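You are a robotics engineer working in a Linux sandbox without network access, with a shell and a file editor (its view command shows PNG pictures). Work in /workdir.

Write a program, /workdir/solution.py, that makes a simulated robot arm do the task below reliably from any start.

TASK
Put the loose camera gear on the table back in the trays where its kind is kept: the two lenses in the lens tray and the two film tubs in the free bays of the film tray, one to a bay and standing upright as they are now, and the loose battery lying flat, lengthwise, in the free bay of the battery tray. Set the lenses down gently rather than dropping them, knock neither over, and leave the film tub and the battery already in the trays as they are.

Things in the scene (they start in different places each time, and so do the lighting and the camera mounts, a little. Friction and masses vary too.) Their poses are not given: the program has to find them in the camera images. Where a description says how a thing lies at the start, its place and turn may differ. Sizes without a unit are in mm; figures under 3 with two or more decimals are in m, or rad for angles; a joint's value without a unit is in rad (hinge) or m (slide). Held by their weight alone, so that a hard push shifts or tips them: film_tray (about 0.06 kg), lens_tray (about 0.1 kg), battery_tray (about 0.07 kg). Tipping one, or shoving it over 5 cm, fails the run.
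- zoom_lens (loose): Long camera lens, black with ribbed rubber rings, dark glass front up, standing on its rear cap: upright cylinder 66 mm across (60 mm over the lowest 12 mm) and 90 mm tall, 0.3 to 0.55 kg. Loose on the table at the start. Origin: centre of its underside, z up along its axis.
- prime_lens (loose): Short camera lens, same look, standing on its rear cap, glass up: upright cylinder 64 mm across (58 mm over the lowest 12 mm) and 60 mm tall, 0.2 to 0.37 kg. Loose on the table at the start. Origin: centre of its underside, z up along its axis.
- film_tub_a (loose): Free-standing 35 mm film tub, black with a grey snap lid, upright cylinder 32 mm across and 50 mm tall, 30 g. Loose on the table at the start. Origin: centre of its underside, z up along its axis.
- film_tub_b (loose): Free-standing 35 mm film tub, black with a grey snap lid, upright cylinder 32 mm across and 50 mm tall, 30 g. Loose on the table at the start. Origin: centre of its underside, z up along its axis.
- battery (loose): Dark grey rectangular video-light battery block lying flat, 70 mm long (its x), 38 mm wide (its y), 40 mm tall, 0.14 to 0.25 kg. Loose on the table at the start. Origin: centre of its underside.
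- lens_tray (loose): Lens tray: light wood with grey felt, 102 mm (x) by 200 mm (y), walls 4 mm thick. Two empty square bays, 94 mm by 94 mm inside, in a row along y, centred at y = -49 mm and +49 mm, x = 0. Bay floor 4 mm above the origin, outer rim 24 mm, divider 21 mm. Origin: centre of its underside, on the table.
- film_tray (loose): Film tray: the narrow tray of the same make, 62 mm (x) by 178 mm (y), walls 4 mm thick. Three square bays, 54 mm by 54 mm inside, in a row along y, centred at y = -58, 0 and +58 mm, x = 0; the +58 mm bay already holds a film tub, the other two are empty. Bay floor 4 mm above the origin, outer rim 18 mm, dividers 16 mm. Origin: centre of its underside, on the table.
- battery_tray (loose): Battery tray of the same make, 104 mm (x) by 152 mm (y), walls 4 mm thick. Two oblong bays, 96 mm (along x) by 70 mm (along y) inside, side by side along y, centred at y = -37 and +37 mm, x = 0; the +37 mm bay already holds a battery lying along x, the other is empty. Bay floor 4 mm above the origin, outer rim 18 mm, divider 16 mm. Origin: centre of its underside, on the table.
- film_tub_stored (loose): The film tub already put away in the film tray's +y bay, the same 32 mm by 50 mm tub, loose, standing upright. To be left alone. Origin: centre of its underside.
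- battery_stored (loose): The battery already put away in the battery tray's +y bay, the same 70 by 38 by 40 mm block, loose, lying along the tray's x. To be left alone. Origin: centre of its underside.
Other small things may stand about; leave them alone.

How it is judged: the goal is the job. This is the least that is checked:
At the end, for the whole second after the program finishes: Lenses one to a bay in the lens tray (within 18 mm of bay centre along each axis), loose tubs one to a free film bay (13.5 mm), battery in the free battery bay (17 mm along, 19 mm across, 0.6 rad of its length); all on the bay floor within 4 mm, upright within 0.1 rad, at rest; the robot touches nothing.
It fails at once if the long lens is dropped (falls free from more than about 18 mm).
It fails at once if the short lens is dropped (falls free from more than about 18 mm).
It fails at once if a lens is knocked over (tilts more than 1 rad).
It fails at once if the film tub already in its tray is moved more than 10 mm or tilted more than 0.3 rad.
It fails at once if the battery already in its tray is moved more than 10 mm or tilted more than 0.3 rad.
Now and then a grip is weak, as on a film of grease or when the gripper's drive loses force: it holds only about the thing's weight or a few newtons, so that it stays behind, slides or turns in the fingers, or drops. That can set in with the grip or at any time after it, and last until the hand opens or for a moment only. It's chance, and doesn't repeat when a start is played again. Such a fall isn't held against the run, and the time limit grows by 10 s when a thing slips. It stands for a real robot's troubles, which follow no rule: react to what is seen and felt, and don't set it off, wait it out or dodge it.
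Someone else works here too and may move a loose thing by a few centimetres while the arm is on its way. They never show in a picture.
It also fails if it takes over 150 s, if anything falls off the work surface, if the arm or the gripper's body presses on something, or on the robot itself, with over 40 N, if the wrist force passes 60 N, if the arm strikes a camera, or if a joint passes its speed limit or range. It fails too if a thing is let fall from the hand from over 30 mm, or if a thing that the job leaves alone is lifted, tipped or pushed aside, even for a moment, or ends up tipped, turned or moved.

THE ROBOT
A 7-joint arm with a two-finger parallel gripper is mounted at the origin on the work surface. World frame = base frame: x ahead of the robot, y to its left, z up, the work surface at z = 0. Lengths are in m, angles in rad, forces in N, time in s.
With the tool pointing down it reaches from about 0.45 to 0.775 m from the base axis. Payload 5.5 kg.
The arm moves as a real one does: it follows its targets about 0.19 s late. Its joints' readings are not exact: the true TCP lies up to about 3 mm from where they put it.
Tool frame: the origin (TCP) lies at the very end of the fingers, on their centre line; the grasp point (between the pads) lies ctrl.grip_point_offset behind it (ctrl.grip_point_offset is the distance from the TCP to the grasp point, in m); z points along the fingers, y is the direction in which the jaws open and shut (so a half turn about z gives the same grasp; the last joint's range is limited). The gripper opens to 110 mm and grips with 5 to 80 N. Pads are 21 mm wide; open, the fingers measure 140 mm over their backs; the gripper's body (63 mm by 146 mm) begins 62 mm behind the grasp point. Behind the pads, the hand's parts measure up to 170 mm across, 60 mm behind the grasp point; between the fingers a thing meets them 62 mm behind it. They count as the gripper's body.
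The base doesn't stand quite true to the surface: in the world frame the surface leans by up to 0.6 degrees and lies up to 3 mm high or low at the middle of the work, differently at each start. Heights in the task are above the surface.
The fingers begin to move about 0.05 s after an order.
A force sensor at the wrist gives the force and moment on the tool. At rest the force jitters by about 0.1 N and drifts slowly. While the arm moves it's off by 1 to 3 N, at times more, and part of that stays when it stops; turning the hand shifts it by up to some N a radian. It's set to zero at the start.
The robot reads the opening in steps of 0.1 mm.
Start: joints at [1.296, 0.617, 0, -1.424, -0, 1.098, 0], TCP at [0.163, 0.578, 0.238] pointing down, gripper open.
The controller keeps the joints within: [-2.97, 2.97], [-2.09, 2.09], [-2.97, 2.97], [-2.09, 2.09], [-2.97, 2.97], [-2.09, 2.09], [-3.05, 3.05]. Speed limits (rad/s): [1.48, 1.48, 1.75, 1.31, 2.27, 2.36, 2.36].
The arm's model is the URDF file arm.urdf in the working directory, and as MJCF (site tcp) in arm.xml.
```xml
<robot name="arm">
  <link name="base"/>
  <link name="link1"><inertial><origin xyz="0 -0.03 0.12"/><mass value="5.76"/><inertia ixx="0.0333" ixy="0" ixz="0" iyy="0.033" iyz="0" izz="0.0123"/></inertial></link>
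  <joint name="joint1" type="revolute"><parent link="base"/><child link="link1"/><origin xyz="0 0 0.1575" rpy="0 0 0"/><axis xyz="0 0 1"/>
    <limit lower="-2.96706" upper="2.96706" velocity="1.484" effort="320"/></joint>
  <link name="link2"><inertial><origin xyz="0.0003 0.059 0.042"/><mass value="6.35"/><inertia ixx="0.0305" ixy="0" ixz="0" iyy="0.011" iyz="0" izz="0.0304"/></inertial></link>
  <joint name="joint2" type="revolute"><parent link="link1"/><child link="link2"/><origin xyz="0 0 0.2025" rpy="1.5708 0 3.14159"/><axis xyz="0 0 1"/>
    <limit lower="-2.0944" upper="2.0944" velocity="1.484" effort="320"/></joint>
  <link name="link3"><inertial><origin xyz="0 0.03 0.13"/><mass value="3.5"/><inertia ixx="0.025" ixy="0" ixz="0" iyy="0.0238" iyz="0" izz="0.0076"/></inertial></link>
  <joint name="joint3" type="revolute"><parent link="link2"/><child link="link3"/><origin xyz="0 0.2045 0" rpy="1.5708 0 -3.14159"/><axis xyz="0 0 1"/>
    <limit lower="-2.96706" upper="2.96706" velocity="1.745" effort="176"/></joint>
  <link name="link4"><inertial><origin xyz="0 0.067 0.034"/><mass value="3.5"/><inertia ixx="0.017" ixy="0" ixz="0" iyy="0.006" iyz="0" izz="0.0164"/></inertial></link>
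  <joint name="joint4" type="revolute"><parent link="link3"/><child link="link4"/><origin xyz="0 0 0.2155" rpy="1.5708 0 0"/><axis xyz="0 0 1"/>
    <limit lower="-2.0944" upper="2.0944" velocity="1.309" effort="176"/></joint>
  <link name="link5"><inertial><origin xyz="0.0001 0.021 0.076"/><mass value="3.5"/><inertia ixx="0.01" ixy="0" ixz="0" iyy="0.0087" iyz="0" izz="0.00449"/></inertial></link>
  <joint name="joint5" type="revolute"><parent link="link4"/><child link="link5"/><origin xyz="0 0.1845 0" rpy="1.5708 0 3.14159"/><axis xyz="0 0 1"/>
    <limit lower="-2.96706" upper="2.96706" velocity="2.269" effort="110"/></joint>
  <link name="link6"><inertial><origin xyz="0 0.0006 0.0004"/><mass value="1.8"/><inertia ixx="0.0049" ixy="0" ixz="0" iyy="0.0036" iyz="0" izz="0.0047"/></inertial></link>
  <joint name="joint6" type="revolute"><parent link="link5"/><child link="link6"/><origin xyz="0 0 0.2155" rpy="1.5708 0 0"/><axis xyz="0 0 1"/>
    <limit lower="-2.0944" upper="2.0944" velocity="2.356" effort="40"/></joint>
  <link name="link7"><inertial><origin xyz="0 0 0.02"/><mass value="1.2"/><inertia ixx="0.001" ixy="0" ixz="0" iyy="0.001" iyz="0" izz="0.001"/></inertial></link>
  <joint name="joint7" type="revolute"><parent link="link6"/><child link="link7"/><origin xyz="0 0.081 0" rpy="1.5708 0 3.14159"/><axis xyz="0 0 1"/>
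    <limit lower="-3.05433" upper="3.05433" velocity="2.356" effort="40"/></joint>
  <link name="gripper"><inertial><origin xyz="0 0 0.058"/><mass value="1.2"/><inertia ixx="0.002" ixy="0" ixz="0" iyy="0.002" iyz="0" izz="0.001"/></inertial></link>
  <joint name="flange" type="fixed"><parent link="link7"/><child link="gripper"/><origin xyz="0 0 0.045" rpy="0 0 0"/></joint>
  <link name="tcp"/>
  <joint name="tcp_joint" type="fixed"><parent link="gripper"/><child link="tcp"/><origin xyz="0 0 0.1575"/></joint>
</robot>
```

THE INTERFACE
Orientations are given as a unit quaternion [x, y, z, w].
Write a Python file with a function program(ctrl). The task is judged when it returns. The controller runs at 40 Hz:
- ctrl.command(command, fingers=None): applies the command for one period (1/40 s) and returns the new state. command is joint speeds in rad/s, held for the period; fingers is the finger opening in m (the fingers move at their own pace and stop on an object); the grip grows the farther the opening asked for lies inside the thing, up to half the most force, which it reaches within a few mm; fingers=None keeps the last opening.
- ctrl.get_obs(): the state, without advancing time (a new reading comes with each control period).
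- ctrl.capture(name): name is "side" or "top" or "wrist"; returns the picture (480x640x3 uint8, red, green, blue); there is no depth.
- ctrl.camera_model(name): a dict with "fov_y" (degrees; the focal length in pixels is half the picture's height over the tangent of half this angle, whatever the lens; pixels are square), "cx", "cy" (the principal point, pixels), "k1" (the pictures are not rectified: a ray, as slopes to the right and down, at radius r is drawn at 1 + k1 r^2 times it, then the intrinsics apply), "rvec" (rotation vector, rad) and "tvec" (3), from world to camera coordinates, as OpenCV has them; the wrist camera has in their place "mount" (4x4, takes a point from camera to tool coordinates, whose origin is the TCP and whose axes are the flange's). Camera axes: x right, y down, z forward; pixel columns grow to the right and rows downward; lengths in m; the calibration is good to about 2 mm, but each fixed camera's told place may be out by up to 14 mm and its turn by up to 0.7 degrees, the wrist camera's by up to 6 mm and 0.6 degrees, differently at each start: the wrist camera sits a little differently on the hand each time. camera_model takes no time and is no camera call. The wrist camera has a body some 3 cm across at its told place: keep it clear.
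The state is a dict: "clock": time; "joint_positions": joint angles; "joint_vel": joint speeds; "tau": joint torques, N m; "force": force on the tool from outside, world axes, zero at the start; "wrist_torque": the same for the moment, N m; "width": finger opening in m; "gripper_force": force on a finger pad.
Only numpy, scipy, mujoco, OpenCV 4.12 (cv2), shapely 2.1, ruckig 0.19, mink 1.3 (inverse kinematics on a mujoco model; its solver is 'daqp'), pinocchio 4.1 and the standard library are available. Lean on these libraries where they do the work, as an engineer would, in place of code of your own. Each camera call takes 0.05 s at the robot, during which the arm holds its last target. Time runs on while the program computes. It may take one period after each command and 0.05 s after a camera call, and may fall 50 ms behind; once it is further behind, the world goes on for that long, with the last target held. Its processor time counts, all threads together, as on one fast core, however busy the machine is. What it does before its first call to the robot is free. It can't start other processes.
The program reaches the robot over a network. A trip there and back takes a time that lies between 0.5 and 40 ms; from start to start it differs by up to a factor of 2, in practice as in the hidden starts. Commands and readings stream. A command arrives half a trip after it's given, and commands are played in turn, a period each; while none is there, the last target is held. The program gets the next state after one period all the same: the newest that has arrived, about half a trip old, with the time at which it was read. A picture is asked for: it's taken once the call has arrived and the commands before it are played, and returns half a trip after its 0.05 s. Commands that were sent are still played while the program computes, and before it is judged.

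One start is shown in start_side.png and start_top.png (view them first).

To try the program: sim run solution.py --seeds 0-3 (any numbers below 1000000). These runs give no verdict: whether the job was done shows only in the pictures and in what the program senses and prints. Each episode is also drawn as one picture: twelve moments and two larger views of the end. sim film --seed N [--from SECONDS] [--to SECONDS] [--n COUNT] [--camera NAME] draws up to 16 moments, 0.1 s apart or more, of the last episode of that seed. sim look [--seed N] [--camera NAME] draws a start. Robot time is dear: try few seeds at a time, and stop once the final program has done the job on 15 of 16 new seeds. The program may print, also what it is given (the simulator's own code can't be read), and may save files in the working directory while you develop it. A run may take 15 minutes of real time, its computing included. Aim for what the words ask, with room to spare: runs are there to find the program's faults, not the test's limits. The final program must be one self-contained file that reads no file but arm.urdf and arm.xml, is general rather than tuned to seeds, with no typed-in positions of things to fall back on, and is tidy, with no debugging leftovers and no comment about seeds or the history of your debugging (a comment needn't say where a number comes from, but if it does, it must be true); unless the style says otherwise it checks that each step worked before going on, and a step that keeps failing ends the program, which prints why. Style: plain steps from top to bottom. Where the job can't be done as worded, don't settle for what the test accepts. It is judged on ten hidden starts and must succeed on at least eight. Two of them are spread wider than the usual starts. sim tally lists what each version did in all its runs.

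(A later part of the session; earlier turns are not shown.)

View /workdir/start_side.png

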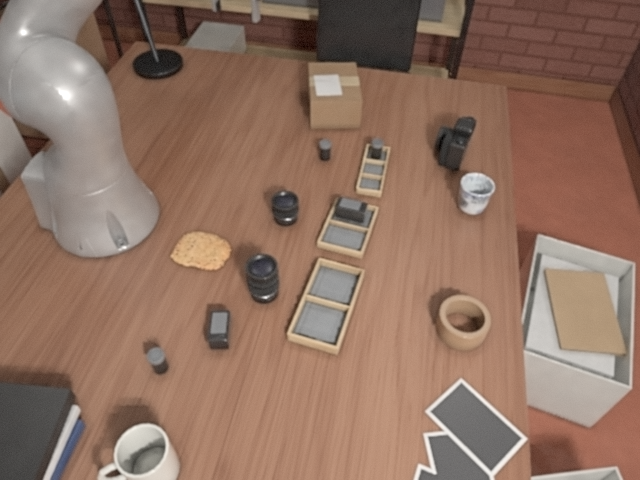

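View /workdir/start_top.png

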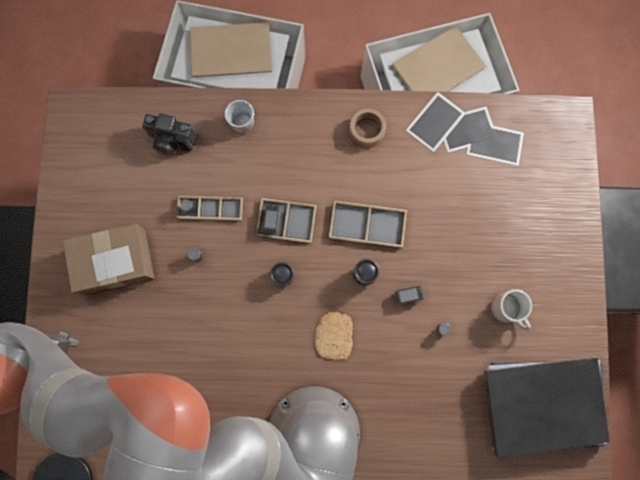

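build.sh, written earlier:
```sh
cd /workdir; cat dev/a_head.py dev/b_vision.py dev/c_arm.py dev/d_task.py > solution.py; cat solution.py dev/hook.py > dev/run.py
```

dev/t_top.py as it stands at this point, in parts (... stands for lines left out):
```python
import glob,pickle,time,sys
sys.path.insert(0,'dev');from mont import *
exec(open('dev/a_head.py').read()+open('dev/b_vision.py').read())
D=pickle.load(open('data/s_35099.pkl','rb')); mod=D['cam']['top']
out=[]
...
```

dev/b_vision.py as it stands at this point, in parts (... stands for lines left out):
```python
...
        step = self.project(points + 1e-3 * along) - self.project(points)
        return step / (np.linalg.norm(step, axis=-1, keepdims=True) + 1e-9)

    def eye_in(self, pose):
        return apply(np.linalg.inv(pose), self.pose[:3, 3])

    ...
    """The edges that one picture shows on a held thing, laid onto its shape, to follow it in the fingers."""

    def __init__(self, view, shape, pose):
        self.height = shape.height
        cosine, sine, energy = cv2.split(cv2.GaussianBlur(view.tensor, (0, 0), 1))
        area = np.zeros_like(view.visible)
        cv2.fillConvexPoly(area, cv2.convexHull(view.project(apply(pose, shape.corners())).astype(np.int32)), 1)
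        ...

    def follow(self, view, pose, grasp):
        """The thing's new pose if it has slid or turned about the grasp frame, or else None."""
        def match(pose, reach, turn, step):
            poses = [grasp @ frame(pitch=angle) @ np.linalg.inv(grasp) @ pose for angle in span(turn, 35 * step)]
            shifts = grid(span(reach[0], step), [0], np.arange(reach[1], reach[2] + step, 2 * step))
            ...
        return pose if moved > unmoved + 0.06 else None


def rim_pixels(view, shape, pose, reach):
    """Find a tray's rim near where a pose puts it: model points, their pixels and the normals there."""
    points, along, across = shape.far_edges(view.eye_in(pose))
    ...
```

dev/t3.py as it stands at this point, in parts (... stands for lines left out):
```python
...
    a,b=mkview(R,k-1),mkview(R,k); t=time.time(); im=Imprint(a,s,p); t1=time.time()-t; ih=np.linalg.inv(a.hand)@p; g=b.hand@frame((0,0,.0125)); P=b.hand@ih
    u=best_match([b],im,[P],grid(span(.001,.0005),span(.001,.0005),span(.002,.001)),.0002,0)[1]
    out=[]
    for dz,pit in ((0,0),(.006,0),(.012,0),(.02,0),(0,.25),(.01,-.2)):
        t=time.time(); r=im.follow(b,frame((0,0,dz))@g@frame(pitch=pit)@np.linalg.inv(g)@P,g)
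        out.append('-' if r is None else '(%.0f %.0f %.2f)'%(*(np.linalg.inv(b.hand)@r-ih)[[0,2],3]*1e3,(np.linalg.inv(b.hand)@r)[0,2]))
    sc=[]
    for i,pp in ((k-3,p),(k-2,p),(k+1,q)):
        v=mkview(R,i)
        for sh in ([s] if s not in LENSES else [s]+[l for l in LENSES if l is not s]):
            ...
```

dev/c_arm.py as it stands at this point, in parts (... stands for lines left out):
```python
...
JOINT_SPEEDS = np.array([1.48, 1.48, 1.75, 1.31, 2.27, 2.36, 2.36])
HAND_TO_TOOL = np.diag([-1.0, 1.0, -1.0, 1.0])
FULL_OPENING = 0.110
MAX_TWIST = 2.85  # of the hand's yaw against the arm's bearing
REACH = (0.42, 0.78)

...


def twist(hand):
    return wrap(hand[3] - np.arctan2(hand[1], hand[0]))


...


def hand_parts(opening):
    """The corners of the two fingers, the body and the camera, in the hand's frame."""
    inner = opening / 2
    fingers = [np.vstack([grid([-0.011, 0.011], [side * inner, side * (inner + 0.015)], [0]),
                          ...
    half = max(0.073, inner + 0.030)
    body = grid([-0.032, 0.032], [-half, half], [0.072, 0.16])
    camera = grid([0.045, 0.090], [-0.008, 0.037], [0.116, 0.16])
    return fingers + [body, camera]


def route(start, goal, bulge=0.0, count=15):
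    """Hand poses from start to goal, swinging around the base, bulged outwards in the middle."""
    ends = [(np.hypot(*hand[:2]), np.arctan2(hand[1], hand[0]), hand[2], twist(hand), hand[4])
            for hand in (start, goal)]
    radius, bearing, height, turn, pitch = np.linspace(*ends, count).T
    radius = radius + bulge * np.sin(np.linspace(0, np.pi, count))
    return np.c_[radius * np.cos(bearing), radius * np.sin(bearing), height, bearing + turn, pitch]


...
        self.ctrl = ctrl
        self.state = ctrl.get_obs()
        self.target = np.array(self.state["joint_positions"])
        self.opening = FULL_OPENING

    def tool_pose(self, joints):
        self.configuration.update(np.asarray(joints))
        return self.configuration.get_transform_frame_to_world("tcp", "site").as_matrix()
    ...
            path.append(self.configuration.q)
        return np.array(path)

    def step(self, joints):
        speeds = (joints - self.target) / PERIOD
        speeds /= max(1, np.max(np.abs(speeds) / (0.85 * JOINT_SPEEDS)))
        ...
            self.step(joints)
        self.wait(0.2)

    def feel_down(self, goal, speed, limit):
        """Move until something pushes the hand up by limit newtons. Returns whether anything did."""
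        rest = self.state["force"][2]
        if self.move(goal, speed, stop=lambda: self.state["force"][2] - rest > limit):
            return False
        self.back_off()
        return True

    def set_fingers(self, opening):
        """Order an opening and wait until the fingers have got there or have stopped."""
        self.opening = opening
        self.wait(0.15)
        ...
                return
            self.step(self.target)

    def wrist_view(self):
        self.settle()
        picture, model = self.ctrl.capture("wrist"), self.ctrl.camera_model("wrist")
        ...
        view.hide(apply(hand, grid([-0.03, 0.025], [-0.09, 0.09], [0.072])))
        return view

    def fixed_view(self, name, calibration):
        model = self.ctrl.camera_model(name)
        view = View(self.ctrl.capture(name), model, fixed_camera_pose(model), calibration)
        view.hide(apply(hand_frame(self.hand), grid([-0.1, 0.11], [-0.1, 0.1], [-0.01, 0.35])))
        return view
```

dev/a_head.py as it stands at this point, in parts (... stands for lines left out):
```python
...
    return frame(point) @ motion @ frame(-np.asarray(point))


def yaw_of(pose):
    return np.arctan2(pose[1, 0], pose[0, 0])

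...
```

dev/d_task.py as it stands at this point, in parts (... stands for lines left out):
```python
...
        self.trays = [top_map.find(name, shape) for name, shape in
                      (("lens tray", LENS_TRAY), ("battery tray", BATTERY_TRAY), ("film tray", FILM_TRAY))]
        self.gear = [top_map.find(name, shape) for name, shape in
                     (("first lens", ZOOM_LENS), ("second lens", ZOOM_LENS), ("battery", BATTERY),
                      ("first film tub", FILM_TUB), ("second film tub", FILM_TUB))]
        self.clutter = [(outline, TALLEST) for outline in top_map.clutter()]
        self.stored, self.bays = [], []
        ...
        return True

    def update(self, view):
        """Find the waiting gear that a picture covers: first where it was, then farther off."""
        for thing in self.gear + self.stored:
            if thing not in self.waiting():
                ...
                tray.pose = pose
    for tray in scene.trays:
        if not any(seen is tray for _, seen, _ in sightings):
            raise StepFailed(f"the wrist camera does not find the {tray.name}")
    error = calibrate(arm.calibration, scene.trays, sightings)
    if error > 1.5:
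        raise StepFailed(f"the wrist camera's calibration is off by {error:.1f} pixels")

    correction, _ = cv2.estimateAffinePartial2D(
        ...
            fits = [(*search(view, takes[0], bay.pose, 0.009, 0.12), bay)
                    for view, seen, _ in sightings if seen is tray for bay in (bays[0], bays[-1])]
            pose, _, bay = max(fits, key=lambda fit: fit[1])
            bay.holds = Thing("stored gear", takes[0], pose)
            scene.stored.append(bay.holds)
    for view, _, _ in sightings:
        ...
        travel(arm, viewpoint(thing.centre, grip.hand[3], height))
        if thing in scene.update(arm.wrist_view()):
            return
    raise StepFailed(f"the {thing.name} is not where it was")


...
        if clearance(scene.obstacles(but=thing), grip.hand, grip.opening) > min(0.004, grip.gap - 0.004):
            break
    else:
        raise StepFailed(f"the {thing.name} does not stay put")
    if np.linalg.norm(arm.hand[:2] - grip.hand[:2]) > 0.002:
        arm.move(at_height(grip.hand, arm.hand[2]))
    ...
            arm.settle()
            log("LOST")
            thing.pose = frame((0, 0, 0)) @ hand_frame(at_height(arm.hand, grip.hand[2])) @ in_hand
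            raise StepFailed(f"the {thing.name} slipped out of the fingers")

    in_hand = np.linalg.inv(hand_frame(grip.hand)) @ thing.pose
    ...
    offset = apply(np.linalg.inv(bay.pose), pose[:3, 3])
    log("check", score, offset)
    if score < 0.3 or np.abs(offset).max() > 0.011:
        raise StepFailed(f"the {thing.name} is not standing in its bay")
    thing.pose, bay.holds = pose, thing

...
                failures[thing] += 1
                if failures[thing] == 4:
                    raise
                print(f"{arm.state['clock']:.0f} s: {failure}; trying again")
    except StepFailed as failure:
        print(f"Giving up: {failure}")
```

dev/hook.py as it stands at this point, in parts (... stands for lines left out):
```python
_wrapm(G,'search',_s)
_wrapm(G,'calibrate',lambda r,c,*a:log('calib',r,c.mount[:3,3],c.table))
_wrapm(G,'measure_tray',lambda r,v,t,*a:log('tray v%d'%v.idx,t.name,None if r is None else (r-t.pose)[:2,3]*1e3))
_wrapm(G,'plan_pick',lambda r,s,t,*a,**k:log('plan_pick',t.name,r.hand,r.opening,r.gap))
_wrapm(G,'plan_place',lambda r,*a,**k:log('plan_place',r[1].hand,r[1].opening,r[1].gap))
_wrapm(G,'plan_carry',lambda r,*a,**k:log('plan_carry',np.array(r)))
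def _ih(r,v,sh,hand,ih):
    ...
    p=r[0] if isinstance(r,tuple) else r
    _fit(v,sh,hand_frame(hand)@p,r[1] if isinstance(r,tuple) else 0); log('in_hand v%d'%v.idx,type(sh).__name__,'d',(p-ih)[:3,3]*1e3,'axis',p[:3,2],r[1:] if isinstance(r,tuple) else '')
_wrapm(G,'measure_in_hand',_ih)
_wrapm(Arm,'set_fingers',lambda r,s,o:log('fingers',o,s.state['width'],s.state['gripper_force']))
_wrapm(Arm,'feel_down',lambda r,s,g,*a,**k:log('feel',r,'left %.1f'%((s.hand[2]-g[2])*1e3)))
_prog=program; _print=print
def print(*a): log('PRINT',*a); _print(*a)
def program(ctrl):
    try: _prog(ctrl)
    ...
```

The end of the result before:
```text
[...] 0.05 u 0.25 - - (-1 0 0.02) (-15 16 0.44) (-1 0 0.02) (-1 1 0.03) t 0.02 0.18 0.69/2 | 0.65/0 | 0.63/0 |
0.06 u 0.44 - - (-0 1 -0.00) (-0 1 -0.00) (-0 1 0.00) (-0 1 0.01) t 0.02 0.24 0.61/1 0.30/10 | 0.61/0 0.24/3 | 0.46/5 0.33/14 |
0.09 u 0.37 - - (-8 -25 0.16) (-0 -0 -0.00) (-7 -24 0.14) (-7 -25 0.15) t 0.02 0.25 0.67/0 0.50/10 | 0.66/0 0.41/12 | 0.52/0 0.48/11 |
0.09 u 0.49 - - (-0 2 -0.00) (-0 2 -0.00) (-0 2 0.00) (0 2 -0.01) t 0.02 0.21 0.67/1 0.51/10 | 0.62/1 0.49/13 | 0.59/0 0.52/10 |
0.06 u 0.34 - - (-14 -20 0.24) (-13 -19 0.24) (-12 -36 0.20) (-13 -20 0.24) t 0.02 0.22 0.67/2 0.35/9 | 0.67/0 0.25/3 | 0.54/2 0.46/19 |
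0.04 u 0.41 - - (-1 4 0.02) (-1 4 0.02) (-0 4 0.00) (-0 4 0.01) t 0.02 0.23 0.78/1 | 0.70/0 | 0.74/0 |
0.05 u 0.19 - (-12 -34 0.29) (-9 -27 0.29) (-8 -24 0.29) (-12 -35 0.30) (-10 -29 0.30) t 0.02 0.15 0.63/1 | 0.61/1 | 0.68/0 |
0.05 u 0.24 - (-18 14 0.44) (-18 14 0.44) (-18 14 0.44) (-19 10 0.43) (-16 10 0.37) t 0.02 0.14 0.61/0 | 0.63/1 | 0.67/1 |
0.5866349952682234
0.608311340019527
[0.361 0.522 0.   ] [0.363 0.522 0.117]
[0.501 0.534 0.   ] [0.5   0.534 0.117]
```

```bash
cd /workdir; python - <<'E'
s=open('dev/b_vision.py').read()
s=s.replace('''        self.height = shape.height
''','''        self.height, self.patches = shape.height, shape.patches
''')
a=s.index('        def match(pose, reach, turn, step):'); b=s.index('def rim_pixels')
s=s[:a]+'''        def match(pose, angles, along_x, along_z):
            poses = [grasp @ frame(pitch=angle) @ np.linalg.inv(grasp) @ pose for angle in angles]
            return best_match([view], self, poses, grid(along_x, [0], along_z) @ grasp[:3, :3].T, 0.0005, 1)

        def polish(pose):
            return match(pose, span(0.02, 0.02), span(0.001, 0.0005), span(0.002, 0.001))

        # A thing hangs below the pads, so it slides more readily than it turns.
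        best_pose, best_score = None, polish(pose)[1] + 0.05
        for angles, handicap in (([0], 0), (span(0.45, 0.05), 0.06)):
            moved, score = polish(match(pose, angles, span(0.006, 0.001), np.arange(-0.04, 0.004, 0.002))[0])
            if score - handicap > best_score:
                best_pose, best_score = moved, score - handicap
        return best_pose


'''+s[b:]
open('dev/b_vision.py','w').write(s)
E
sed -i 's/(0,.25),(.01,-.2)/(.03,0),(0,.25),(.01,-.2)/; s/for i,pp in ((k-3,p),(k-2,p),(k+1,q))/for i,pp in ()/' dev/t3.py; OMP_NUM_THREADS=1 python dev/t3.py 66576 76067 35943 74546
```

```text
0.09 u 0.49 - - (-0 -0 -0.00) (-0 -0 -0.00) (-0 -0 -0.00) (-0 0 -0.00) (-0 1 -0.00) t 0.02 0.13
0.06 u 0.49 - - (0 3 -0.00) (0 3 -0.00) (0 3 -0.00) (1 3 -0.00) (0 3 -0.00) t 0.02 0.15
0.05 u 0.28 - (-1 0 0.02) (-1 0 0.02) (-1 0 0.02) (-1 0 0.02) - (-0 1 0.02) t 0.02 0.13
0.04 u 0.38 - - (-1 0 0.02) (-1 0 0.02) (-1 0 0.02) (-11 5 0.27) (-0 -0 -0.00) t 0.02 0.13
0.05 u 0.25 - (-1 -1 0.02) (-1 -1 0.02) (-1 -1 0.02) (-1 -1 0.02) - (-1 -1 0.02) t 0.02 0.14
0.09 u 0.38 - - (-0 1 0.00) (-0 1 0.00) (-1 -0 0.00) (-0 1 0.00) (-0 1 0.00) t 0.02 0.16
0.06 u 0.35 - - (-0 2 -0.00) (-0 2 -0.00) (-0 2 -0.00) - (-10 -6 0.25) t 0.02 0.15
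0.04 u 0.37 - - (-1 1 0.02) (-1 1 0.02) (-1 1 0.02) (-10 2 0.23) (9 -4 -0.22) t 0.02 0.13
0.05 u 0.25 - (-2 -2 0.02) (-2 -2 0.02) (-2 -2 0.02) (-2 -2 0.02) - (-2 -1 0.02) t 0.02 0.12
0.05 u 0.25 - (-1 -1 0.02) (-1 -1 0.02) (-1 -1 0.02) (-1 -1 0.02) - (-1 -0 0.02) t 0.02 0.13
0.06 u 0.44 - - (-0 1 -0.00) (-0 1 -0.00) (-0 1 -0.00) (-11 -11 0.27) (-0 1 -0.00) t 0.02 0.13
0.09 u 0.37 - (-0 -0 -0.00) (-0 -0 -0.00) (-0 -0 -0.00) (-0 -0 -0.00) (-0 0 -0.00) (-0 -0 -0.00) t 0.02 0.14
0.09 u 0.49 - (-0 2 -0.00) (-0 2 -0.00) (-0 2 -0.00) (-0 2 -0.00) (0 2 -0.00) (-0 2 -0.00) t 0.02 0.13
0.06 u 0.34 - - (-12 -19 0.23) (-1 -2 0.02) (-1 -2 0.02) (-12 -19 0.23) (-9 -24 0.17) t 0.02 0.12
0.04 u 0.41 - - (-0 3 -0.00) (-0 3 -0.00) (-0 3 -0.00) - (-0 4 -0.00) t 0.02 0.11
0.05 u 0.19 - - (0 2 -0.00) (0 2 -0.00) (0 2 -0.00) (-16 1 0.27) (-1 -0 -0.00) t 0.02 0.13
0.05 u 0.24 - (0 -1 -0.00) (0 -1 -0.00) (0 -1 -0.00) (0 -1 -0.00) (0 -1 -0.00) (0 -3 -0.02) t 0.02 0.11
```

```bash
cd /workdir; python - <<'E'
s=open('dev/c_arm.py').read()
s=s.replace('the two fingers, the body and the camera,','the two fingers, the body, the camera and the wrist,')
s=s.replace('''    return fingers + [body, camera]''','''    wrist = grid([-0.07, 0.07], [-0.07, 0.07], [0.17, 0.30])
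    return fingers + [body, camera, wrist]''')
s=s.replace('''    def step(self, joints):''','''    def reaches(self, hand):
        return abs(twist(hand)) < MAX_TWIST and self.solve(route(self.hand, hand, count=5)[1:]) is not None

    def step(self, joints):''').replace('MAX_TWIST = 2.85','MAX_TWIST = 2.95')
s=s.replace('''    def wrist_view''','''    def holds_something(self):
        return self.state["width"] > self.opening + 0.003

    def wrist_view''')
s=s.replace('''    def fixed_view(self, name, calibration):
        model = self.ctrl.camera_model(name)
        view = View(self.ctrl.capture(name), model,''','''    def top_view(self, calibration):
        model = self.ctrl.camera_model("top")
        view = View(self.ctrl.capture("top"), model,''')
s=s.replace('''        self.opening = FULL_OPENING
''','''        self.opening = FULL_OPENING
        self.home = self.hand
''')
s=s.replace('''    def feel_down(self, goal, speed, limit):
        """Move until something pushes the hand up by limit newtons. Returns whether anything did."""
        rest = self.state["force"][2]
        if self.move(goal, speed, stop=lambda: self.state["force"][2] - rest > limit):
''','''    def feel_down(self, goal, speed, limit):
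        """Move until the upward push on the hand rises by limit newtons. Returns whether it did."""
        pushes = [self.state["force"][2]]

        def pushed():
            pushes.append(self.state["force"][2])
            return pushes[-1] - np.median(pushes[-20:-1]) > limit

        if self.move(goal, speed, stop=pushed):
''')
open('dev/c_arm.py','w').write(s)
s=open('dev/b_vision.py').read()
s=s.replace('''    def eye_in''','''    def eye_in''')
open('dev/b_vision.py','w').write(s)
s=open('dev/a_head.py').read()
s=s.replace('''def yaw_of''','''def pitch_of(pose, yaw=0.0):
    """How far a pose's z axis leans towards the direction yaw."""
    return np.arctan2(pose[0, 2] * np.cos(yaw) + pose[1, 2] * np.sin(yaw), pose[2, 2])


def yaw_of''').replace('''def wrap(''','''def bearing(point):
    return np.arctan2(point[1], point[0])


def wrap(''')
open('dev/a_head.py','w').write(s)
s=open('dev/c_arm.py').read()
s=s.replace('np.arctan2(hand[1], hand[0])','bearing(hand)').replace('radius, bearing, height, turn, pitch','radius, angle, height, turn, pitch').replace('radius * np.cos(bearing), radius * np.sin(bearing), height, bearing + turn','radius * np.cos(angle), radius * np.sin(angle), height, angle + turn')
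s=s.replace('''    ends = [(np.hypot(*hand[:2]), bearing(hand), hand[2], twist(hand), hand[4])
            for hand in (start, goal)]''','''    ends = [(np.hypot(*hand[:2]), bearing(hand), hand[2], twist(hand), hand[4]) for hand in (start, goal)]''')
open('dev/c_arm.py','w').write(s)
E
cat > dev/d_task.py <<'E'
# ---------------------------------------------------------------- the scene

CLUTTER_HEIGHT = 0.125  # assumed for everything that is not camera gear or a tray
GOOD_MATCH = 0.42


@dataclass(eq=False)
class Bay:
    tray: Thing
    y: float
    takes: tuple
    holds: Thing = None

    @property
    def pose(self):
        return self.tray.pose @ frame((0, self.y, FLOOR))

    def fits(self, thing):
        """Whether a thing stands properly on this bay's floor."""
        local = np.linalg.inv(self.pose) @ thing.pose
        inside = np.abs(apply(local, thing.shape.corners())[:, :2]) < np.array(self.tray.shape.bay_size) / 2 + 0.002
        lengthwise = thing.shape is not BATTERY or abs(wrap(yaw_of(local), np.pi)) < 0.3
        return thing.shape in self.takes and thing.tilt < 0.05 and inside.all() and lengthwise


class Scene:
    def __init__(self, trays):
        self.trays, self.gear, self.stored, self.clutter = trays, [], [], []
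        self.bays = [Bay(tray, y, takes) for tray, takes in zip(trays, (LENSES, (BATTERY,), (FILM_TUB,)))
                     for y in tray.shape.bay_ys]
        self.top_calibration = Calibration()
        self.long_lens_votes = {}

    def others(self, thing):
        return [other for other in self.gear + self.stored if other is not thing and not other.astray]

    def obstacles(self, but):
        """Footprints and heights of everything on the table but one thing."""
        things = self.others(but) + self.trays
        return (np.array([thing.footprint() for thing in things] + self.clutter),
                np.array([thing.top for thing in things] + [CLUTTER_HEIGHT] * len(self.clutter)))

    def waiting(self):
        return [thing for thing in self.gear if not any(bay.holds is thing for bay in self.bays)]

    def floor_under(self, point):
        return FLOOR * any(tray.footprint().contains(shapely.Point(point[:2])) for tray in self.trays)

    def book_in(self, thing):
        """Note the bay that a thing stands in, if it is a right one. Returns whether it is."""
        for bay in self.bays:
            if bay.holds is None and bay.fits(thing):
                bay.holds = thing
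                return True
        return False

    def recognise(self, view, thing, reach):
        """Search a picture for an upright thing around its last pose, and move it there if it is found."""
        shapes = LENSES if thing.shape in LENSES else (thing.shape,)
        turn = 0.1 + 12 * reach if thing.shape is BATTERY else 0
        fits = [search(view, shape, thing.pose, reach, turn) for shape in shapes]
        pose, score = max(fits, key=lambda fit: fit[1])
        if score < GOOD_MATCH or np.abs(pose - thing.pose)[:2, 3].max() > reach:
            return False
        if thing.shape in LENSES:
            self.long_lens_votes[thing] = self.long_lens_votes.get(thing, 0) + fits[0][1] - fits[1][1]
            thing.shape = ZOOM_LENS if self.long_lens_votes[thing] > -0.06 else PRIME_LENS
            pose, score = fits[LENSES.index(thing.shape)]
        if score >= GOOD_MATCH:
            thing.pose = pose
        return score >= GOOD_MATCH

    def update(self, view):
        """Find the waiting gear that a picture covers: first where it was, then farther off."""
        sought = [thing for thing in self.waiting() if not thing.astray and thing.tilt == 0]
        for thing in self.others(None):
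            if thing not in sought:
                view.hide(thing.corners())
        sought, found = [thing for thing in sought if view.covers(thing) > 0.55], []
        for reach in (0.012, 0.069):
            for thing in sought:
                if thing not in found and self.recognise(view, thing, reach):
                    found.append(thing)
                    view.hide(thing.corners())
        return found


# ---------------------------------------------------------------- planning

@dataclass
class Grip:
    hand: np.ndarray
    width: float  # of the thing between the pads
    opening: float  # of the fingers on their way in or out
    cost: float
    gap: float = 0.0  # to the nearest obstacle
    bay: Bay = None


def gaps(obstacles, hand, opening):
    """The gap between the hand and each obstacle; negative for an overlap."""
    outlines, heights = obstacles
    pose, least = hand_frame(hand), np.full(len(heights), np.inf)
    for part in hand_parts(opening):
        corners = apply(pose, part)
        shadow = shapely.multipoints(corners[:, :2]).convex_hull
        beside, above = shapely.distance(shadow, outlines), corners[:, 2].min() - heights
        for index in np.flatnonzero((beside == 0) & (above < 0)):
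            beside[index] = -0.5 * np.sqrt(shadow.intersection(outlines[index]).area)
        least = np.minimum(least, np.maximum(beside, above))
    return least


def best_grip(arm, obstacles, grips):
    """The reachable grip that best trades room to spare against its own cost and the turning it needs."""
    now, rated = twist(arm.hand), []
    for grip in grips:
        grip.cost += 0.0012 * abs(twist(grip.hand) - now)
    for grip in sorted(grips, key=lambda grip: grip.cost):
        if rated and grip.cost > rated[-1].cost:
            break
        room = gaps(obstacles, grip.hand, grip.opening)
        grip.gap = room.min()
        for wanted, weight in ((0.003, 4), (0.012, 1), (0.03, 0.05)):
            grip.cost += weight * np.maximum(wanted - room, 0).sum()
        if (not rated or grip.cost < rated[-1].cost) and arm.reaches(grip.hand):
            rated.append(grip)
    if not rated:
        raise StepFailed("no grip is within the arm's reach")
    return rated[-1]


def grip_sides(thing):
    """The hand yaws from which the pads meet a thing squarely, each with the thing's width there."""
    shape = thing.shape
    if shape is BATTERY:
        sides = [(thing.pose[:3, 1], shape.width), (thing.pose[:3, 0], shape.length)]
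        level = min(abs(jaws[2]) for jaws, _ in sides) + 0.1
        return [(bearing(jaws) + turn, width) for jaws, width in sides if abs(jaws[2]) < level
                for turn in (-np.pi / 2, np.pi / 2)]
    if thing.tilt > 0:
        return [(bearing(thing.pose[:3, 2]) + turn, shape.width) for turn in (0, np.pi)]
    return [(yaw, shape.width) for yaw in np.arange(24) * np.pi / 12]


def plan_pick(arm, scene, thing):
    """Besides the yaw, the hand may lean, grip higher or off centre, or open less, to clear its neighbours."""
    shape, grips = thing.shape, []
    for yaw, width in grip_sides(thing):
        pitch, point = pitch_of(thing.pose, yaw), apply(thing.pose, [0, 0, shape.grip_height])
        leans, slides = (0, -0.3, 0.3), (0, -0.014, 0.014) if shape is BATTERY and width == shape.width else (0,)
        if abs(pitch) > 0.8:
            # A thing on its side is turned upright by leaning the hand one way now and the other way later.
            pitch, leans, slides = pitch / 2, (0, -0.15, 0.15), (0,)
            point = apply(thing.pose, [0, 0, shape.height / 2 + 0.006])
        for lean, slide, higher, play in product(leans, slides, (0, 0.007), (0.011, 0.006)):
            position = point + apply(frame(yaw=yaw, pitch=pitch), [slide, 0, higher])
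            cost = 0.03 * abs(lean) + 0.4 * abs(slide) + 0.7 * higher + 0.6 * (0.011 - play) + 0.1 * (width - shape.width)
            grips.append(Grip(np.r_[position, yaw, pitch + lean], width, width + 2 * play, cost))
    return best_grip(arm, scene.obstacles(but=thing), grips)


def hand_for(in_hand, point, yaw):
    """The hand pose, at the given yaw, that stands a held thing upright on a point."""
    pitch = -pitch_of(in_hand)
    return np.r_[point - apply(frame(yaw=yaw, pitch=pitch), in_hand[:3, 3]), yaw, pitch]


def plan_place(arm, scene, thing, in_hand, width):
    grips = []
    for bay in scene.bays:
        if bay.holds is not None or thing.shape not in bay.takes:
            continue
        if thing.shape is BATTERY:
            turns = np.array([0, np.pi]) - yaw_of(frame(pitch=-pitch_of(in_hand)) @ in_hand)
        else:
            turns = np.arange(16) * np.pi / 8
        for turn, play in product(turns, (0.008, 0.004)):
            hand = hand_for(in_hand, bay.pose[:3, 3], yaw_of(bay.pose) + turn)
            # The bay next to stored gear is filled first, while there is still room around it.
            crowded = min(np.linalg.norm(hand[:2] - other.centre[:2]) for other in scene.stored)
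            grips.append(Grip(hand, width, width + 2 * play, 0.02 * crowded - 0.5 * play, bay=bay))
    return best_grip(arm, scene.obstacles(but=thing), grips)


def plan_carry(scene, thing, in_hand, width, start, goal):
    """The bulge of the route that lets the thing travel lowest, and the hand's height along it."""
    outlines, heights = scene.obstacles(but=thing)
    parts, options = [apply(in_hand, thing.shape.corners())] + hand_parts(width), []
    for bulge in span(0.15, 0.05):
        hands = route(at_height(start, 0), at_height(goal, 0), bulge, 25)
        radii = np.hypot(hands[1:-1, 0], hands[1:-1, 1])
        if bulge != 0 and (radii.min() < REACH[0] + 0.01 or radii.max() > REACH[1] - 0.02 or start[4] or goal[4]):
            continue
        frames, height = [hand_frame(hand) for hand in hands], max(start[2], goal[2]) + 0.02
        for part in parts:
            placed = np.array([apply(pose, part) for pose in frames])
            swept = shapely.convex_hull(shapely.multipoints(np.hstack([placed[:-1], placed[1:]])[..., :2]))
            near = shapely.dwithin(shapely.geometrycollections(swept), outlines, 0.015)
            height = max(height, heights[near].max(initial=0) + 0.025 - placed[..., 2].min())
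        options.append((height + 0.08 * abs(bulge), bulge, height))
    return min(options)[1:]


# ---------------------------------------------------------------- the steps

TRAVEL_HEIGHT = 0.165
ATTEMPTS = 5


def rise(arm):
    if arm.hand[2] < TRAVEL_HEIGHT - 0.005:
        arm.move(at_height(arm.hand, TRAVEL_HEIGHT), 0.25)


def look_at(arm, point, yaw, height):
    """Take a wrist picture from above a point, travelling there over the top of everything."""
    rise(arm)
    arm.opening = FULL_OPENING
    arm.move(viewpoint(point, yaw, height))
    return arm.wrist_view()


def survey(arm):
    """Find the trays, calibrate both cameras on them, and map everything else on the table."""
    top = arm.top_view(Calibration())
    top_map = TopMap(top)
    seen_as = [top_map.find(name, shape) for name, shape in
               (("lens tray", LENS_TRAY), ("battery tray", BATTERY_TRAY), ("film tray", FILM_TRAY))]
    scene = Scene([Thing(tray.name, tray.shape, tray.pose) for tray in seen_as])

    left_to_right, sightings = sorted(scene.trays, key=lambda tray: -tray.centre[1]), []
    for trays, turn in ((left_to_right, 1.1), (left_to_right[::-1], -1.1)):
        for tray in trays:
            view = look_at(arm, tray.centre, bearing(tray.centre) + turn, 0.24)
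            pose, score = search(view, tray.shape, tray.pose, 0.051, 0.16)
            if score < GOOD_MATCH:
                raise StepFailed(f"the wrist camera does not find the {tray.name}")
            sightings.append((view, tray, pose))
            tray.pose = pose
    error = calibrate(arm.calibration, scene.trays, sightings)
    if error > 1.5:
        raise StepFailed(f"the wrist camera's calibration is off by {error:.1f} pixels")
    correct_camera(top, seen_as, scene.trays)
    scene.top_calibration = top.calibration

    # A tray looks the same from both ends: the stored gear shows which end bay is taken.
    for tray, shape in zip(scene.trays[1:], (BATTERY, FILM_TUB)):
        views = [view for view, seen, _ in sightings if seen is tray]
        bays, turn = [bay for bay in scene.bays if bay.tray is tray], 0.12 * (shape is BATTERY)
        fits = {bay: [search(view, shape, bay.pose, 0.009, turn) for view in views] for bay in (bays[0], bays[-1])}
        taken = max(fits, key=lambda bay: sum(score for _, score in fits[bay]))
        taken.holds = Thing("stored gear", shape, max(fits[taken], key=lambda fit: fit[1])[0])
        scene.stored.append(taken.holds)

    top_map = TopMap(top)
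    for thing in scene.trays + scene.stored:
        top_map.claim(thing.corners())
    scene.gear = [top_map.find(name, shape) for name, shape in
                  (("first lens", ZOOM_LENS), ("second lens", ZOOM_LENS), ("battery", BATTERY),
                   ("first film tub", FILM_TUB), ("second film tub", FILM_TUB))]
    scene.clutter = top_map.clutter()
    return scene


def choose_next(arm, scene):
    """Anything astray, then the lenses, then the nearest thing; but none that is hemmed in while another is not."""
    waiting = sorted(scene.waiting(), key=lambda thing: (
        not thing.astray, thing.shape not in LENSES, np.linalg.norm(thing.centre - arm.hand[:3])))
    for thing in waiting:
        if thing.astray or thing.tilt > 0 or plan_pick(arm, scene, thing).gap > 0.007:
            return thing
    return waiting[0]


def spot_from_top(arm, scene, thing):
    """Move the arm out of the top camera's way and look for a thing on the whole table."""
    rise(arm)
    arm.move(arm.home)
    top_map = TopMap(arm.top_view(scene.top_calibration))
    for other in scene.others(thing) + scene.trays:
        top_map.claim(other.corners())
    for outline in scene.clutter:
        top_map.claim(shapely.get_coordinates(shapely.force_3d(outline), include_z=True))
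    return top_map.find(thing.name, thing.shape).centre


def find_again(arm, scene, thing):
    """Measure the full pose of a thing that has slipped, fallen or gone missing, from two sides."""
    def look(point, turn, height):
        view = look_at(arm, point, bearing(point) + turn, height)
        for other in scene.others(thing):
            view.hide(other.corners())
        return view

    shape, point, turn = thing.shape, thing.centre, np.copysign(0.9, twist(arm.hand))
    for last_resort in (False, True):
        if last_resort:
            point = spot_from_top(arm, scene, thing)
        first = look(point, turn, 0.24)
        fits = search_fallen(first, shape, point, 0.1)
        if fits[0][1] < 0.25:
            continue
        second = look(apply(fits[0][0], [0, 0, shape.height / 2]), -turn, 0.19)
        fits = [refine_freely([first, second], shape, pose) for pose, score in fits if score > fits[0][1] - 0.15]
        pose, score = max(fits, key=lambda fit: fit[1])
        if score > GOOD_MATCH - 0.05:
            break
    else:
        raise StepFailed(f"the {thing.name} is nowhere to be seen")
    thing.pose, thing.astray = pose, False
    floor = scene.floor_under(thing.centre)
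    if thing.tilt < 0.13 and thing.pose[2, 3] < floor + 0.008:
        upright = frame((*thing.centre[:2], floor), yaw_of(pose))
        thing.pose, _ = search(second, shape, upright, 0.006, 0.12 * (shape is BATTERY))


def measure(arm, scene, thing, view):
    """Update the scene from a wrist picture, which has to show the thing."""
    if thing not in scene.update(view):
        thing.astray = True
        raise StepFailed(f"the {thing.name} is not where it was")


def line_up(arm, scene, thing):
    """Bring the open fingers just above a thing, following it if it is moved. Returns the grip."""
    grip = plan_pick(arm, scene, thing)
    if thing.tilt == 0:
        measure(arm, scene, thing, look_at(arm, thing.centre, grip.hand[3], TRAVEL_HEIGHT))
    for _ in range(ATTEMPTS):
        grip, planned_for = plan_pick(arm, scene, thing), thing.pose
        arm.opening = grip.opening
        above = at_height(grip.hand, TRAVEL_HEIGHT)
        if np.linalg.norm(arm.hand[:2] - above[:2]) > 0.006 or np.abs(wrap(arm.hand[3:] - above[3:])).max() > 0.1:
            arm.move(above)
        arm.move(at_height(grip.hand, thing.top + 0.02), 0.25)
        if thing.tilt > 0:
            return grip
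        measure(arm, scene, thing, arm.wrist_view())
        shift, turn = (thing.pose - planned_for)[:2, 3], wrap(yaw_of(thing.pose) - yaw_of(planned_for), np.pi)
        grip.hand += [*shift, 0, turn, 0]
        room = gaps(scene.obstacles(but=thing), grip.hand, grip.opening).min()
        if np.linalg.norm(shift) < 0.005 and abs(turn) < 0.08 and room > min(0.004, grip.gap - 0.003):
            return grip
        rise(arm)
    raise StepFailed(f"the {thing.name} does not stay put")


def grasp(arm, thing, grip):
    """Lower the fingers around a thing and close them."""
    if np.linalg.norm(arm.hand[:2] - grip.hand[:2]) > 0.002:
        arm.move(at_height(grip.hand, arm.hand[2]))
    if arm.feel_down(grip.hand, 0.07 if thing.tilt == 0 and grip.gap > 0.003 else 0.015, 7):
        raise StepFailed(f"the hand met something on its way down to the {thing.name}")
    arm.settle(0.002)
    arm.set_fingers(grip.width - 0.012)
    if abs(arm.state["width"] - grip.width) > 0.004 or arm.state["gripper_force"] < 20:
        arm.set_fingers(grip.opening)
        raise StepFailed(f"the fingers have no firm hold on the {thing.name}")


def set_down(arm, goal, opening, leeway):
    """Lower a held thing until it stands, creeping over the last leeway, and let go."""
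    if not arm.feel_down(at_height(goal, min(goal[2] + leeway, arm.hand[2])), 0.06, 6):
        arm.settle(0.002)
        arm.feel_down(at_height(goal, goal[2] - 0.006), 0.009, 3)
    arm.settle()
    arm.set_fingers(opening)


def deliver(arm, scene, thing, grip):
    """Lift a grasped thing, carry it to a free bay and set it down there."""
    def carry(goal, speed, bulge=0.0):
        if not arm.move(goal, speed, bulge, stop=lambda: not arm.holds_something()):
            thing.pose = hand_frame(arm.hand_at(arm.state["joint_positions"])) @ in_hand
            raise StepFailed(f"the {thing.name} slipped out of the fingers")

    def slipped_to(view):
        hand = hand_frame(arm.hand)
        pose = imprint.follow(view, hand @ in_hand, hand @ frame((0, 0, arm.ctrl.grip_point_offset)))
        return None if pose is None else np.linalg.inv(hand) @ pose

    in_hand = np.linalg.inv(hand_frame(grip.hand)) @ thing.pose
    imprint = Imprint(arm.wrist_view(), thing.shape, thing.pose)
    try:
        drop = plan_place(arm, scene, thing, in_hand, grip.width)
        bulge, height = plan_carry(scene, thing, in_hand, grip.width, grip.hand, drop.hand)
        carry(at_height(grip.hand, height), 0.15)
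        moved = slipped_to(arm.wrist_view())
        if moved is not None and np.linalg.norm((moved - in_hand)[:3, 3]) > 0.008:
            raise StepFailed(f"the {thing.name} is sliding in the fingers")
    except StepFailed:
        if arm.holds_something():
            set_down(arm, grip.hand, grip.opening, 0.045)
        raise
    carry(at_height(drop.hand, height), 0.3, bulge)

    view = arm.wrist_view()
    moved, leeway = slipped_to(view), 0.009
    if moved is not None:
        leeway += 0.012 + max(in_hand[2, 3] - moved[2, 3], 0)
    held = in_hand if moved is None else moved
    view.hide(apply(hand_frame(arm.hand) @ held, 1.1 * thing.shape.corners()))
    tray_pose = measure_tray(view, drop.bay.tray, 0.045)
    if tray_pose is not None:
        drop.bay.tray.pose = tray_pose
    goal = hand_for(held, drop.bay.pose[:3, 3], drop.hand[3])
    if np.linalg.norm(goal[:2] - arm.hand[:2]) > 0.003 or abs(goal[4] - arm.hand[4]) > 0.03:
        carry(at_height(goal, height), 0.2)
    set_down(arm, at_height(goal, min(goal[2], drop.hand[2])), drop.opening, leeway)
    placed = hand_frame(goal) @ held
    thing.pose = frame(drop.bay.pose[:3, 3], yaw_of(placed))


def confirm(arm, scene, thing):
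    """See that a thing stands upright in a bay of its kind."""
    if abs(arm.hand[4]) > 0.1 or np.linalg.norm(arm.hand[:2] - thing.centre[:2]) > 0.02:
        view = look_at(arm, thing.centre, bearing(thing.centre) + twist(arm.hand), TRAVEL_HEIGHT)
    else:
        rise(arm)
        view = arm.wrist_view()
    pose, score = search(view, thing.shape, thing.pose, 0.015, 0.24 * (thing.shape is BATTERY))
    if score > GOOD_MATCH:
        thing.pose = pose
    if score <= GOOD_MATCH or not scene.book_in(thing):
        raise StepFailed(f"the {thing.name} is not standing in its bay")


def put_away(arm, scene, thing):
    if thing.astray:
        find_again(arm, scene, thing)
        if scene.book_in(thing):
            return
    grip = line_up(arm, scene, thing)
    thing.astray = True
    grasp(arm, thing, grip)
    deliver(arm, scene, thing, grip)
    confirm(arm, scene, thing)
    thing.astray = False


def program(ctrl):
    arm = Arm(ctrl)
    try:
        scene = survey(arm)
        failures = dict.fromkeys(scene.gear, 0)
        while scene.waiting():
            thing = choose_next(arm, scene)
            try:
                put_away(arm, scene, thing)
                print(f"{arm.state['clock']:.0f} s: the {thing.name} is put away")
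            except StepFailed as failure:
                failures[thing] += 1
                if failures[thing] == ATTEMPTS or arm.holds_something():
                    raise
                print(f"{arm.state['clock']:.0f} s: {failure}; trying again")
        print("Everything is put away.")
    except StepFailed as failure:
        print(f"Giving up: {failure}")
E
python - <<'E'
s=open('/workdir/dev/hook.py').read()
a=s.index('def _ih'); b=s.index("_wrapm(Arm,'set_fingers'")
s=s[:a]+'''def _ih(r,im,v,pose,g):
    _fit(v,im,pose if r is None else r,1); log('in_hand v%d'%v.idx,None if r is None else ((np.linalg.inv(g)@(r-pose))[:3,3]*1e3,pitch_of(np.linalg.inv(g)@r)))
_wrapm(Imprint,'follow',_ih)
_wrapm(G,'search_fallen',lambda r,v,sh,*a:log('fallen v%d'%v.idx,[(round(s,2),p[:3,3],p[:3,2]) for p,s in r]))
def _rf(r,vs,sh,p):
    for v in vs:_fit(v,sh,*r)
    log('refine',[v.idx for v in vs],r[1],r[0][:3,3],r[0][:3,2])
_wrapm(G,'refine_freely',_rf)
_wrapm(G,'confirm',lambda r,a,s,t:log('check',t.name,_R['fits'][-1][2],[(np.linalg.inv(b.pose)@t.pose)[:2,3]*1e3 for b in s.bays if b.holds is t]))
'''+s[b:]
s=s.replace("lambda r,s,t,*a,**k:log('plan_pick'","lambda r,arm,s,t:log('plan_pick'").replace("r[1].hand,r[1].opening,r[1].gap","r.hand,r.opening,r.gap")
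s=s.replace("_prog=program","#INJECT\n_prog=program")
open('/workdir/dev/hook.py','w').write(s)
E
sh dev/build.sh; sim run dev/run.py --seeds 4 ; cat $(ls -t data/r_*.txt|head -1) | grep -v TrayShape
```

```text
seed 4: ran (80.56 s, 3.38 s of it while the program computed)
  peaks (forces smoothed over 0.04 s; joint_speed as a share of its limit): {'wrist_N': 19.45, 'joint_speed': 0.7}
  printed:
    25 s: the first lens is put away
    40 s: the second lens is put away
    52 s: the second film tub is put away
    67 s: the battery is put away
    79 s: the first film tub is put away
    Everything is put away.
    data/r_35943
seed 4 drawn, picture: /workdir/pics/film_10_4.png
1 run
 11.27 calib 0.0839 [-0.0005  0.0012 -0.0003] [-0.0003  0.0002 -0.0008]
 11.27   search v1 Battery 0.0400 reach 0.0090 score 0.22 at [0.6226 0.3104 0.004 ] moved [13.4 -8. ]
 11.27   search v6 Battery 0.0400 reach 0.0090 score 0.23 at [0.6036 0.323  0.004 ] moved [-5.6  4.6]
 11.27   search v1 Battery 0.0400 reach 0.0090 score 0.71 at [0.6064 0.3938 0.004 ] moved [-3.   1.4]
 11.27   search v6 Battery 0.0400 reach 0.0090 score 0.67 at [0.6054 0.394  0.004 ] moved [-4.   1.6]
 11.27   search v3 Tub 0.0500 reach 0.0090 score 0.27 at [ 0.6485 -0.1808  0.004 ] moved [11.  7.]
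 11.27   search v4 Tub 0.0500 reach 0.0090 score 0.30 at [ 0.6341 -0.1824  0.004 ] moved [-3.4  5.4]
 11.27   search v3 Tub 0.0500 reach 0.0090 score 0.57 at [ 0.6636 -0.0752  0.004 ] moved [ 2.6 -1. ]
 11.27   search v4 Tub 0.0500 reach 0.0090 score 0.51 at [ 0.6634 -0.0762  0.004 ] moved [ 2.4 -2. ]
 11.27 plan_pick first lens [0.4675 0.22   0.044  5.4978 0.    ] 0.0880 0.0400
 11.27 plan_pick first lens [0.4675 0.22   0.044  5.4978 0.    ] 0.0880 0.0400
 13.78   search v7 Lens 0.0900 reach 0.0120 score 0.28 at [0.4751 0.215  0.    ] moved [ 7.6 -5. ]
 13.78   search v7 Lens 0.0600 reach 0.0120 score 0.62 at [0.4711 0.225  0.    ] moved [3.6 5. ]
 13.78 plan_pick first lens [0.4711 0.225  0.03   5.4978 0.    ] 0.0860 0.0351
 15.37   search v8 Lens 0.0900 reach 0.0120 score 0.26 at [0.4691 0.226  0.    ] moved [-2.  1.]
 15.37   search v8 Lens 0.0600 reach 0.0120 score 0.61 at [0.4715 0.2246 0.    ] moved [ 0.4 -0.4]
 16.54 feel False left 0.0
 16.94 fingers 0.0520 0.0635 39.9999
 17.03 plan_place [ 0.7048  0.0658  0.034   5.3422 -0.    ] 0.0800 0.0100
 17.03 plan_carry [0.    0.079]
 18.20 in_hand v10 None
 20.19 in_hand v11 None
 20.19 tray v11 lens tray [-0.787  -1.6649]
 21.49 feel False left 0.0
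 23.24 feel True left 5.4
 23.47 fingers 0.0800 0.0793 0.0000
 24.86   search v12 Lens 0.0600 reach 0.0150 score 0.43 at [0.7036 0.0643 0.004 ] moved [-0.4  0.2]
 24.86 check first lens 0.4338 [array([-0.4264,  0.135 ])]
 24.86 PRINT 25 s: the first lens is put away
 24.86 plan_pick second lens [ 0.4175 -0.34    0.044   4.4506  0.    ] 0.0880 0.0760
 24.86 plan_pick second lens [ 0.4175 -0.34    0.044   4.4506  0.    ] 0.0880 0.0760
 26.90   search v13 Lens 0.0900 reach 0.0120 score 0.69 at [ 0.4191 -0.3446  0.    ] moved [ 1.6 -4.6]
 26.90   search v13 Lens 0.0600 reach 0.0120 score 0.49 at [ 0.4199 -0.3354  0.    ] moved [2.4 4.6]
 26.90 plan_pick second lens [ 0.4191 -0.3446  0.044   4.4506  0.    ] 0.0880 0.0760
 27.99   search v14 Lens 0.0900 reach 0.0120 score 0.67 at [ 0.4191 -0.3446  0.    ] moved [0. 0.]
 27.99   search v14 Lens 0.0600 reach 0.0120 score 0.40 at [ 0.4201 -0.3326  0.    ] moved [ 1. 12.]
 29.39 feel False left 0.0
 29.79 fingers 0.0540 0.0656 39.9998
 29.88 plan_place [ 0.7193  0.1609  0.048   5.3407 -0.    ] 0.0820 0.0223
 29.88 plan_carry [0.    0.133]
 31.30 in_hand v16 None
 34.34 in_hand v17 None
 34.34 tray v17 lens tray [1.0763 0.9484]
 36.28 feel False left 0.0
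 38.13 feel True left 4.6
 38.36 fingers 0.0820 0.0814 0.0000
 39.70   search v18 Lens 0.0900 reach 0.0150 score 0.59 at [0.7208 0.1613 0.004 ] moved [ 0.6 -0.6]
 39.70 check second lens 0.5928 [array([ 0.6844, -0.5016])]
 39.70 PRINT 40 s: the second lens is put away
 39.70 plan_pick second film tub [0.52   0.005  0.025  6.0214 0.    ] 0.0540 0.0286
 39.70 plan_pick second film tub [0.52   0.005  0.025  6.0214 0.    ] 0.0540 0.0286
 41.62   search v19 Tub 0.0500 reach 0.0120 score 0.58 at [0.462 0.003 0.   ] moved [ 2. -2.]
 41.62   search v19 Tub 0.0500 reach 0.0120 score 0.59 at [0.5216 0.0046 0.    ] moved [ 1.6 -0.4]
 41.62 plan_pick second film tub [0.5216 0.0046 0.025  6.0214 0.    ] 0.0540 0.0275
 42.88   search v20 Tub 0.0500 reach 0.0120 score 0.62 at [0.5222 0.005  0.    ] moved [0.6 0.4]
 44.01 feel False left 0.0
 44.38 fingers 0.0200 0.0314 40.0001
 44.47 plan_place [ 0.6375 -0.1878  0.029   5.6865 -0.    ] 0.0480 0.0110
 44.47 plan_carry [-0.05   0.068]
 45.58 in_hand v22 None
 47.40 in_hand v23 None
 47.40 tray v23 film tray [-0.4894 -0.9536]
 48.61 feel False left 0.0
 50.33 feel True left 6.0
 50.56 fingers 0.0480 0.0472 0.0000
 51.97   search v24 Tub 0.0500 reach 0.0150 score 0.64 at [ 0.637  -0.1892  0.004 ] moved [ 0.  -0.4]
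 51.97 check second film tub 0.6375 [array([ 0.0808, -0.3918])]
 51.97 PRINT 52 s: the second film tub is put away
 51.97 plan_pick battery [ 0.4225 -0.2175  0.021  -0.8     0.    ] 0.0600 0.0965
 51.97 plan_pick battery [ 0.4225 -0.2175  0.021  -0.8     0.    ] 0.0600 0.0965
 53.60   search v25 Battery 0.0400 reach 0.0120 score 0.76 at [ 0.4235 -0.2181  0.    ] moved [ 1.  -0.6]
 53.60 plan_pick battery [ 0.4235 -0.2181  0.021  -0.7067  0.    ] 0.0600 0.0951
 57.70 feel False left 0.0
 57.95 fingers 0.0260 0.0378 39.9998
 58.03 plan_place [ 0.6092  0.3184  0.025  -0.0021 -0.    ] 0.0460 0.0070
 58.03 plan_carry [0.   0.07]
 59.19 in_hand v27 None
 62.11 in_hand v28 None
 62.11 tray v28 battery tray [ 0.0334 -0.7018]
 63.41 feel False left 0.0
 65.21 feel True left 5.0
 65.38 fingers 0.0460 0.0451 0.0000
 66.79   search v29 Battery 0.0400 reach 0.0150 score 0.70 at [0.6087 0.3173 0.004 ] moved [-0.4 -0.4]
 66.79 check battery 0.6961 [array([-0.3978, -0.4022])]
 66.79 PRINT 67 s: the battery is put away
 66.79 plan_pick first film tub [0.462  0.003  0.025  5.7596 0.    ] 0.0540 0.0699
 66.79 plan_pick first film tub [0.462  0.003  0.025  5.7596 0.    ] 0.0540 0.0699
 68.62   search v30 Tub 0.0500 reach 0.0120 score 0.60 at [0.4614 0.003  0.    ] moved [-0.6  0. ]
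 68.62 plan_pick first film tub [0.4614 0.003  0.025  5.7596 0.    ] 0.0540 0.0694
 69.88   search v31 Tub 0.0500 reach 0.0120 score 0.63 at [0.4618 0.003  0.    ] moved [0.4 0. ]
 71.01 feel False left 0.0
 71.41 fingers 0.0200 0.0314 40.0001
 71.49 plan_place [ 0.6487 -0.132   0.029   4.5091 -0.    ] 0.0480 0.0110
 71.49 plan_carry [0.    0.079]
 72.67 in_hand v33 None
 74.49 in_hand v34 None
 74.49 tray v34 film tray [-0.661  -0.0359]
 75.87 feel False left 0.0
 77.62 feel True left 5.7
 77.84 fingers 0.0480 0.0472 0.0000
 79.25   search v35 Tub 0.0500 reach 0.0150 score 0.53 at [ 0.6485 -0.132   0.004 ] moved [0.4 0. ]
 79.25 check first film tub 0.5337 [array([0.3916, 0.0813])]
 79.25 PRINT 79 s: the first film tub is put away
 79.25 PRINT Everything is put away.
```

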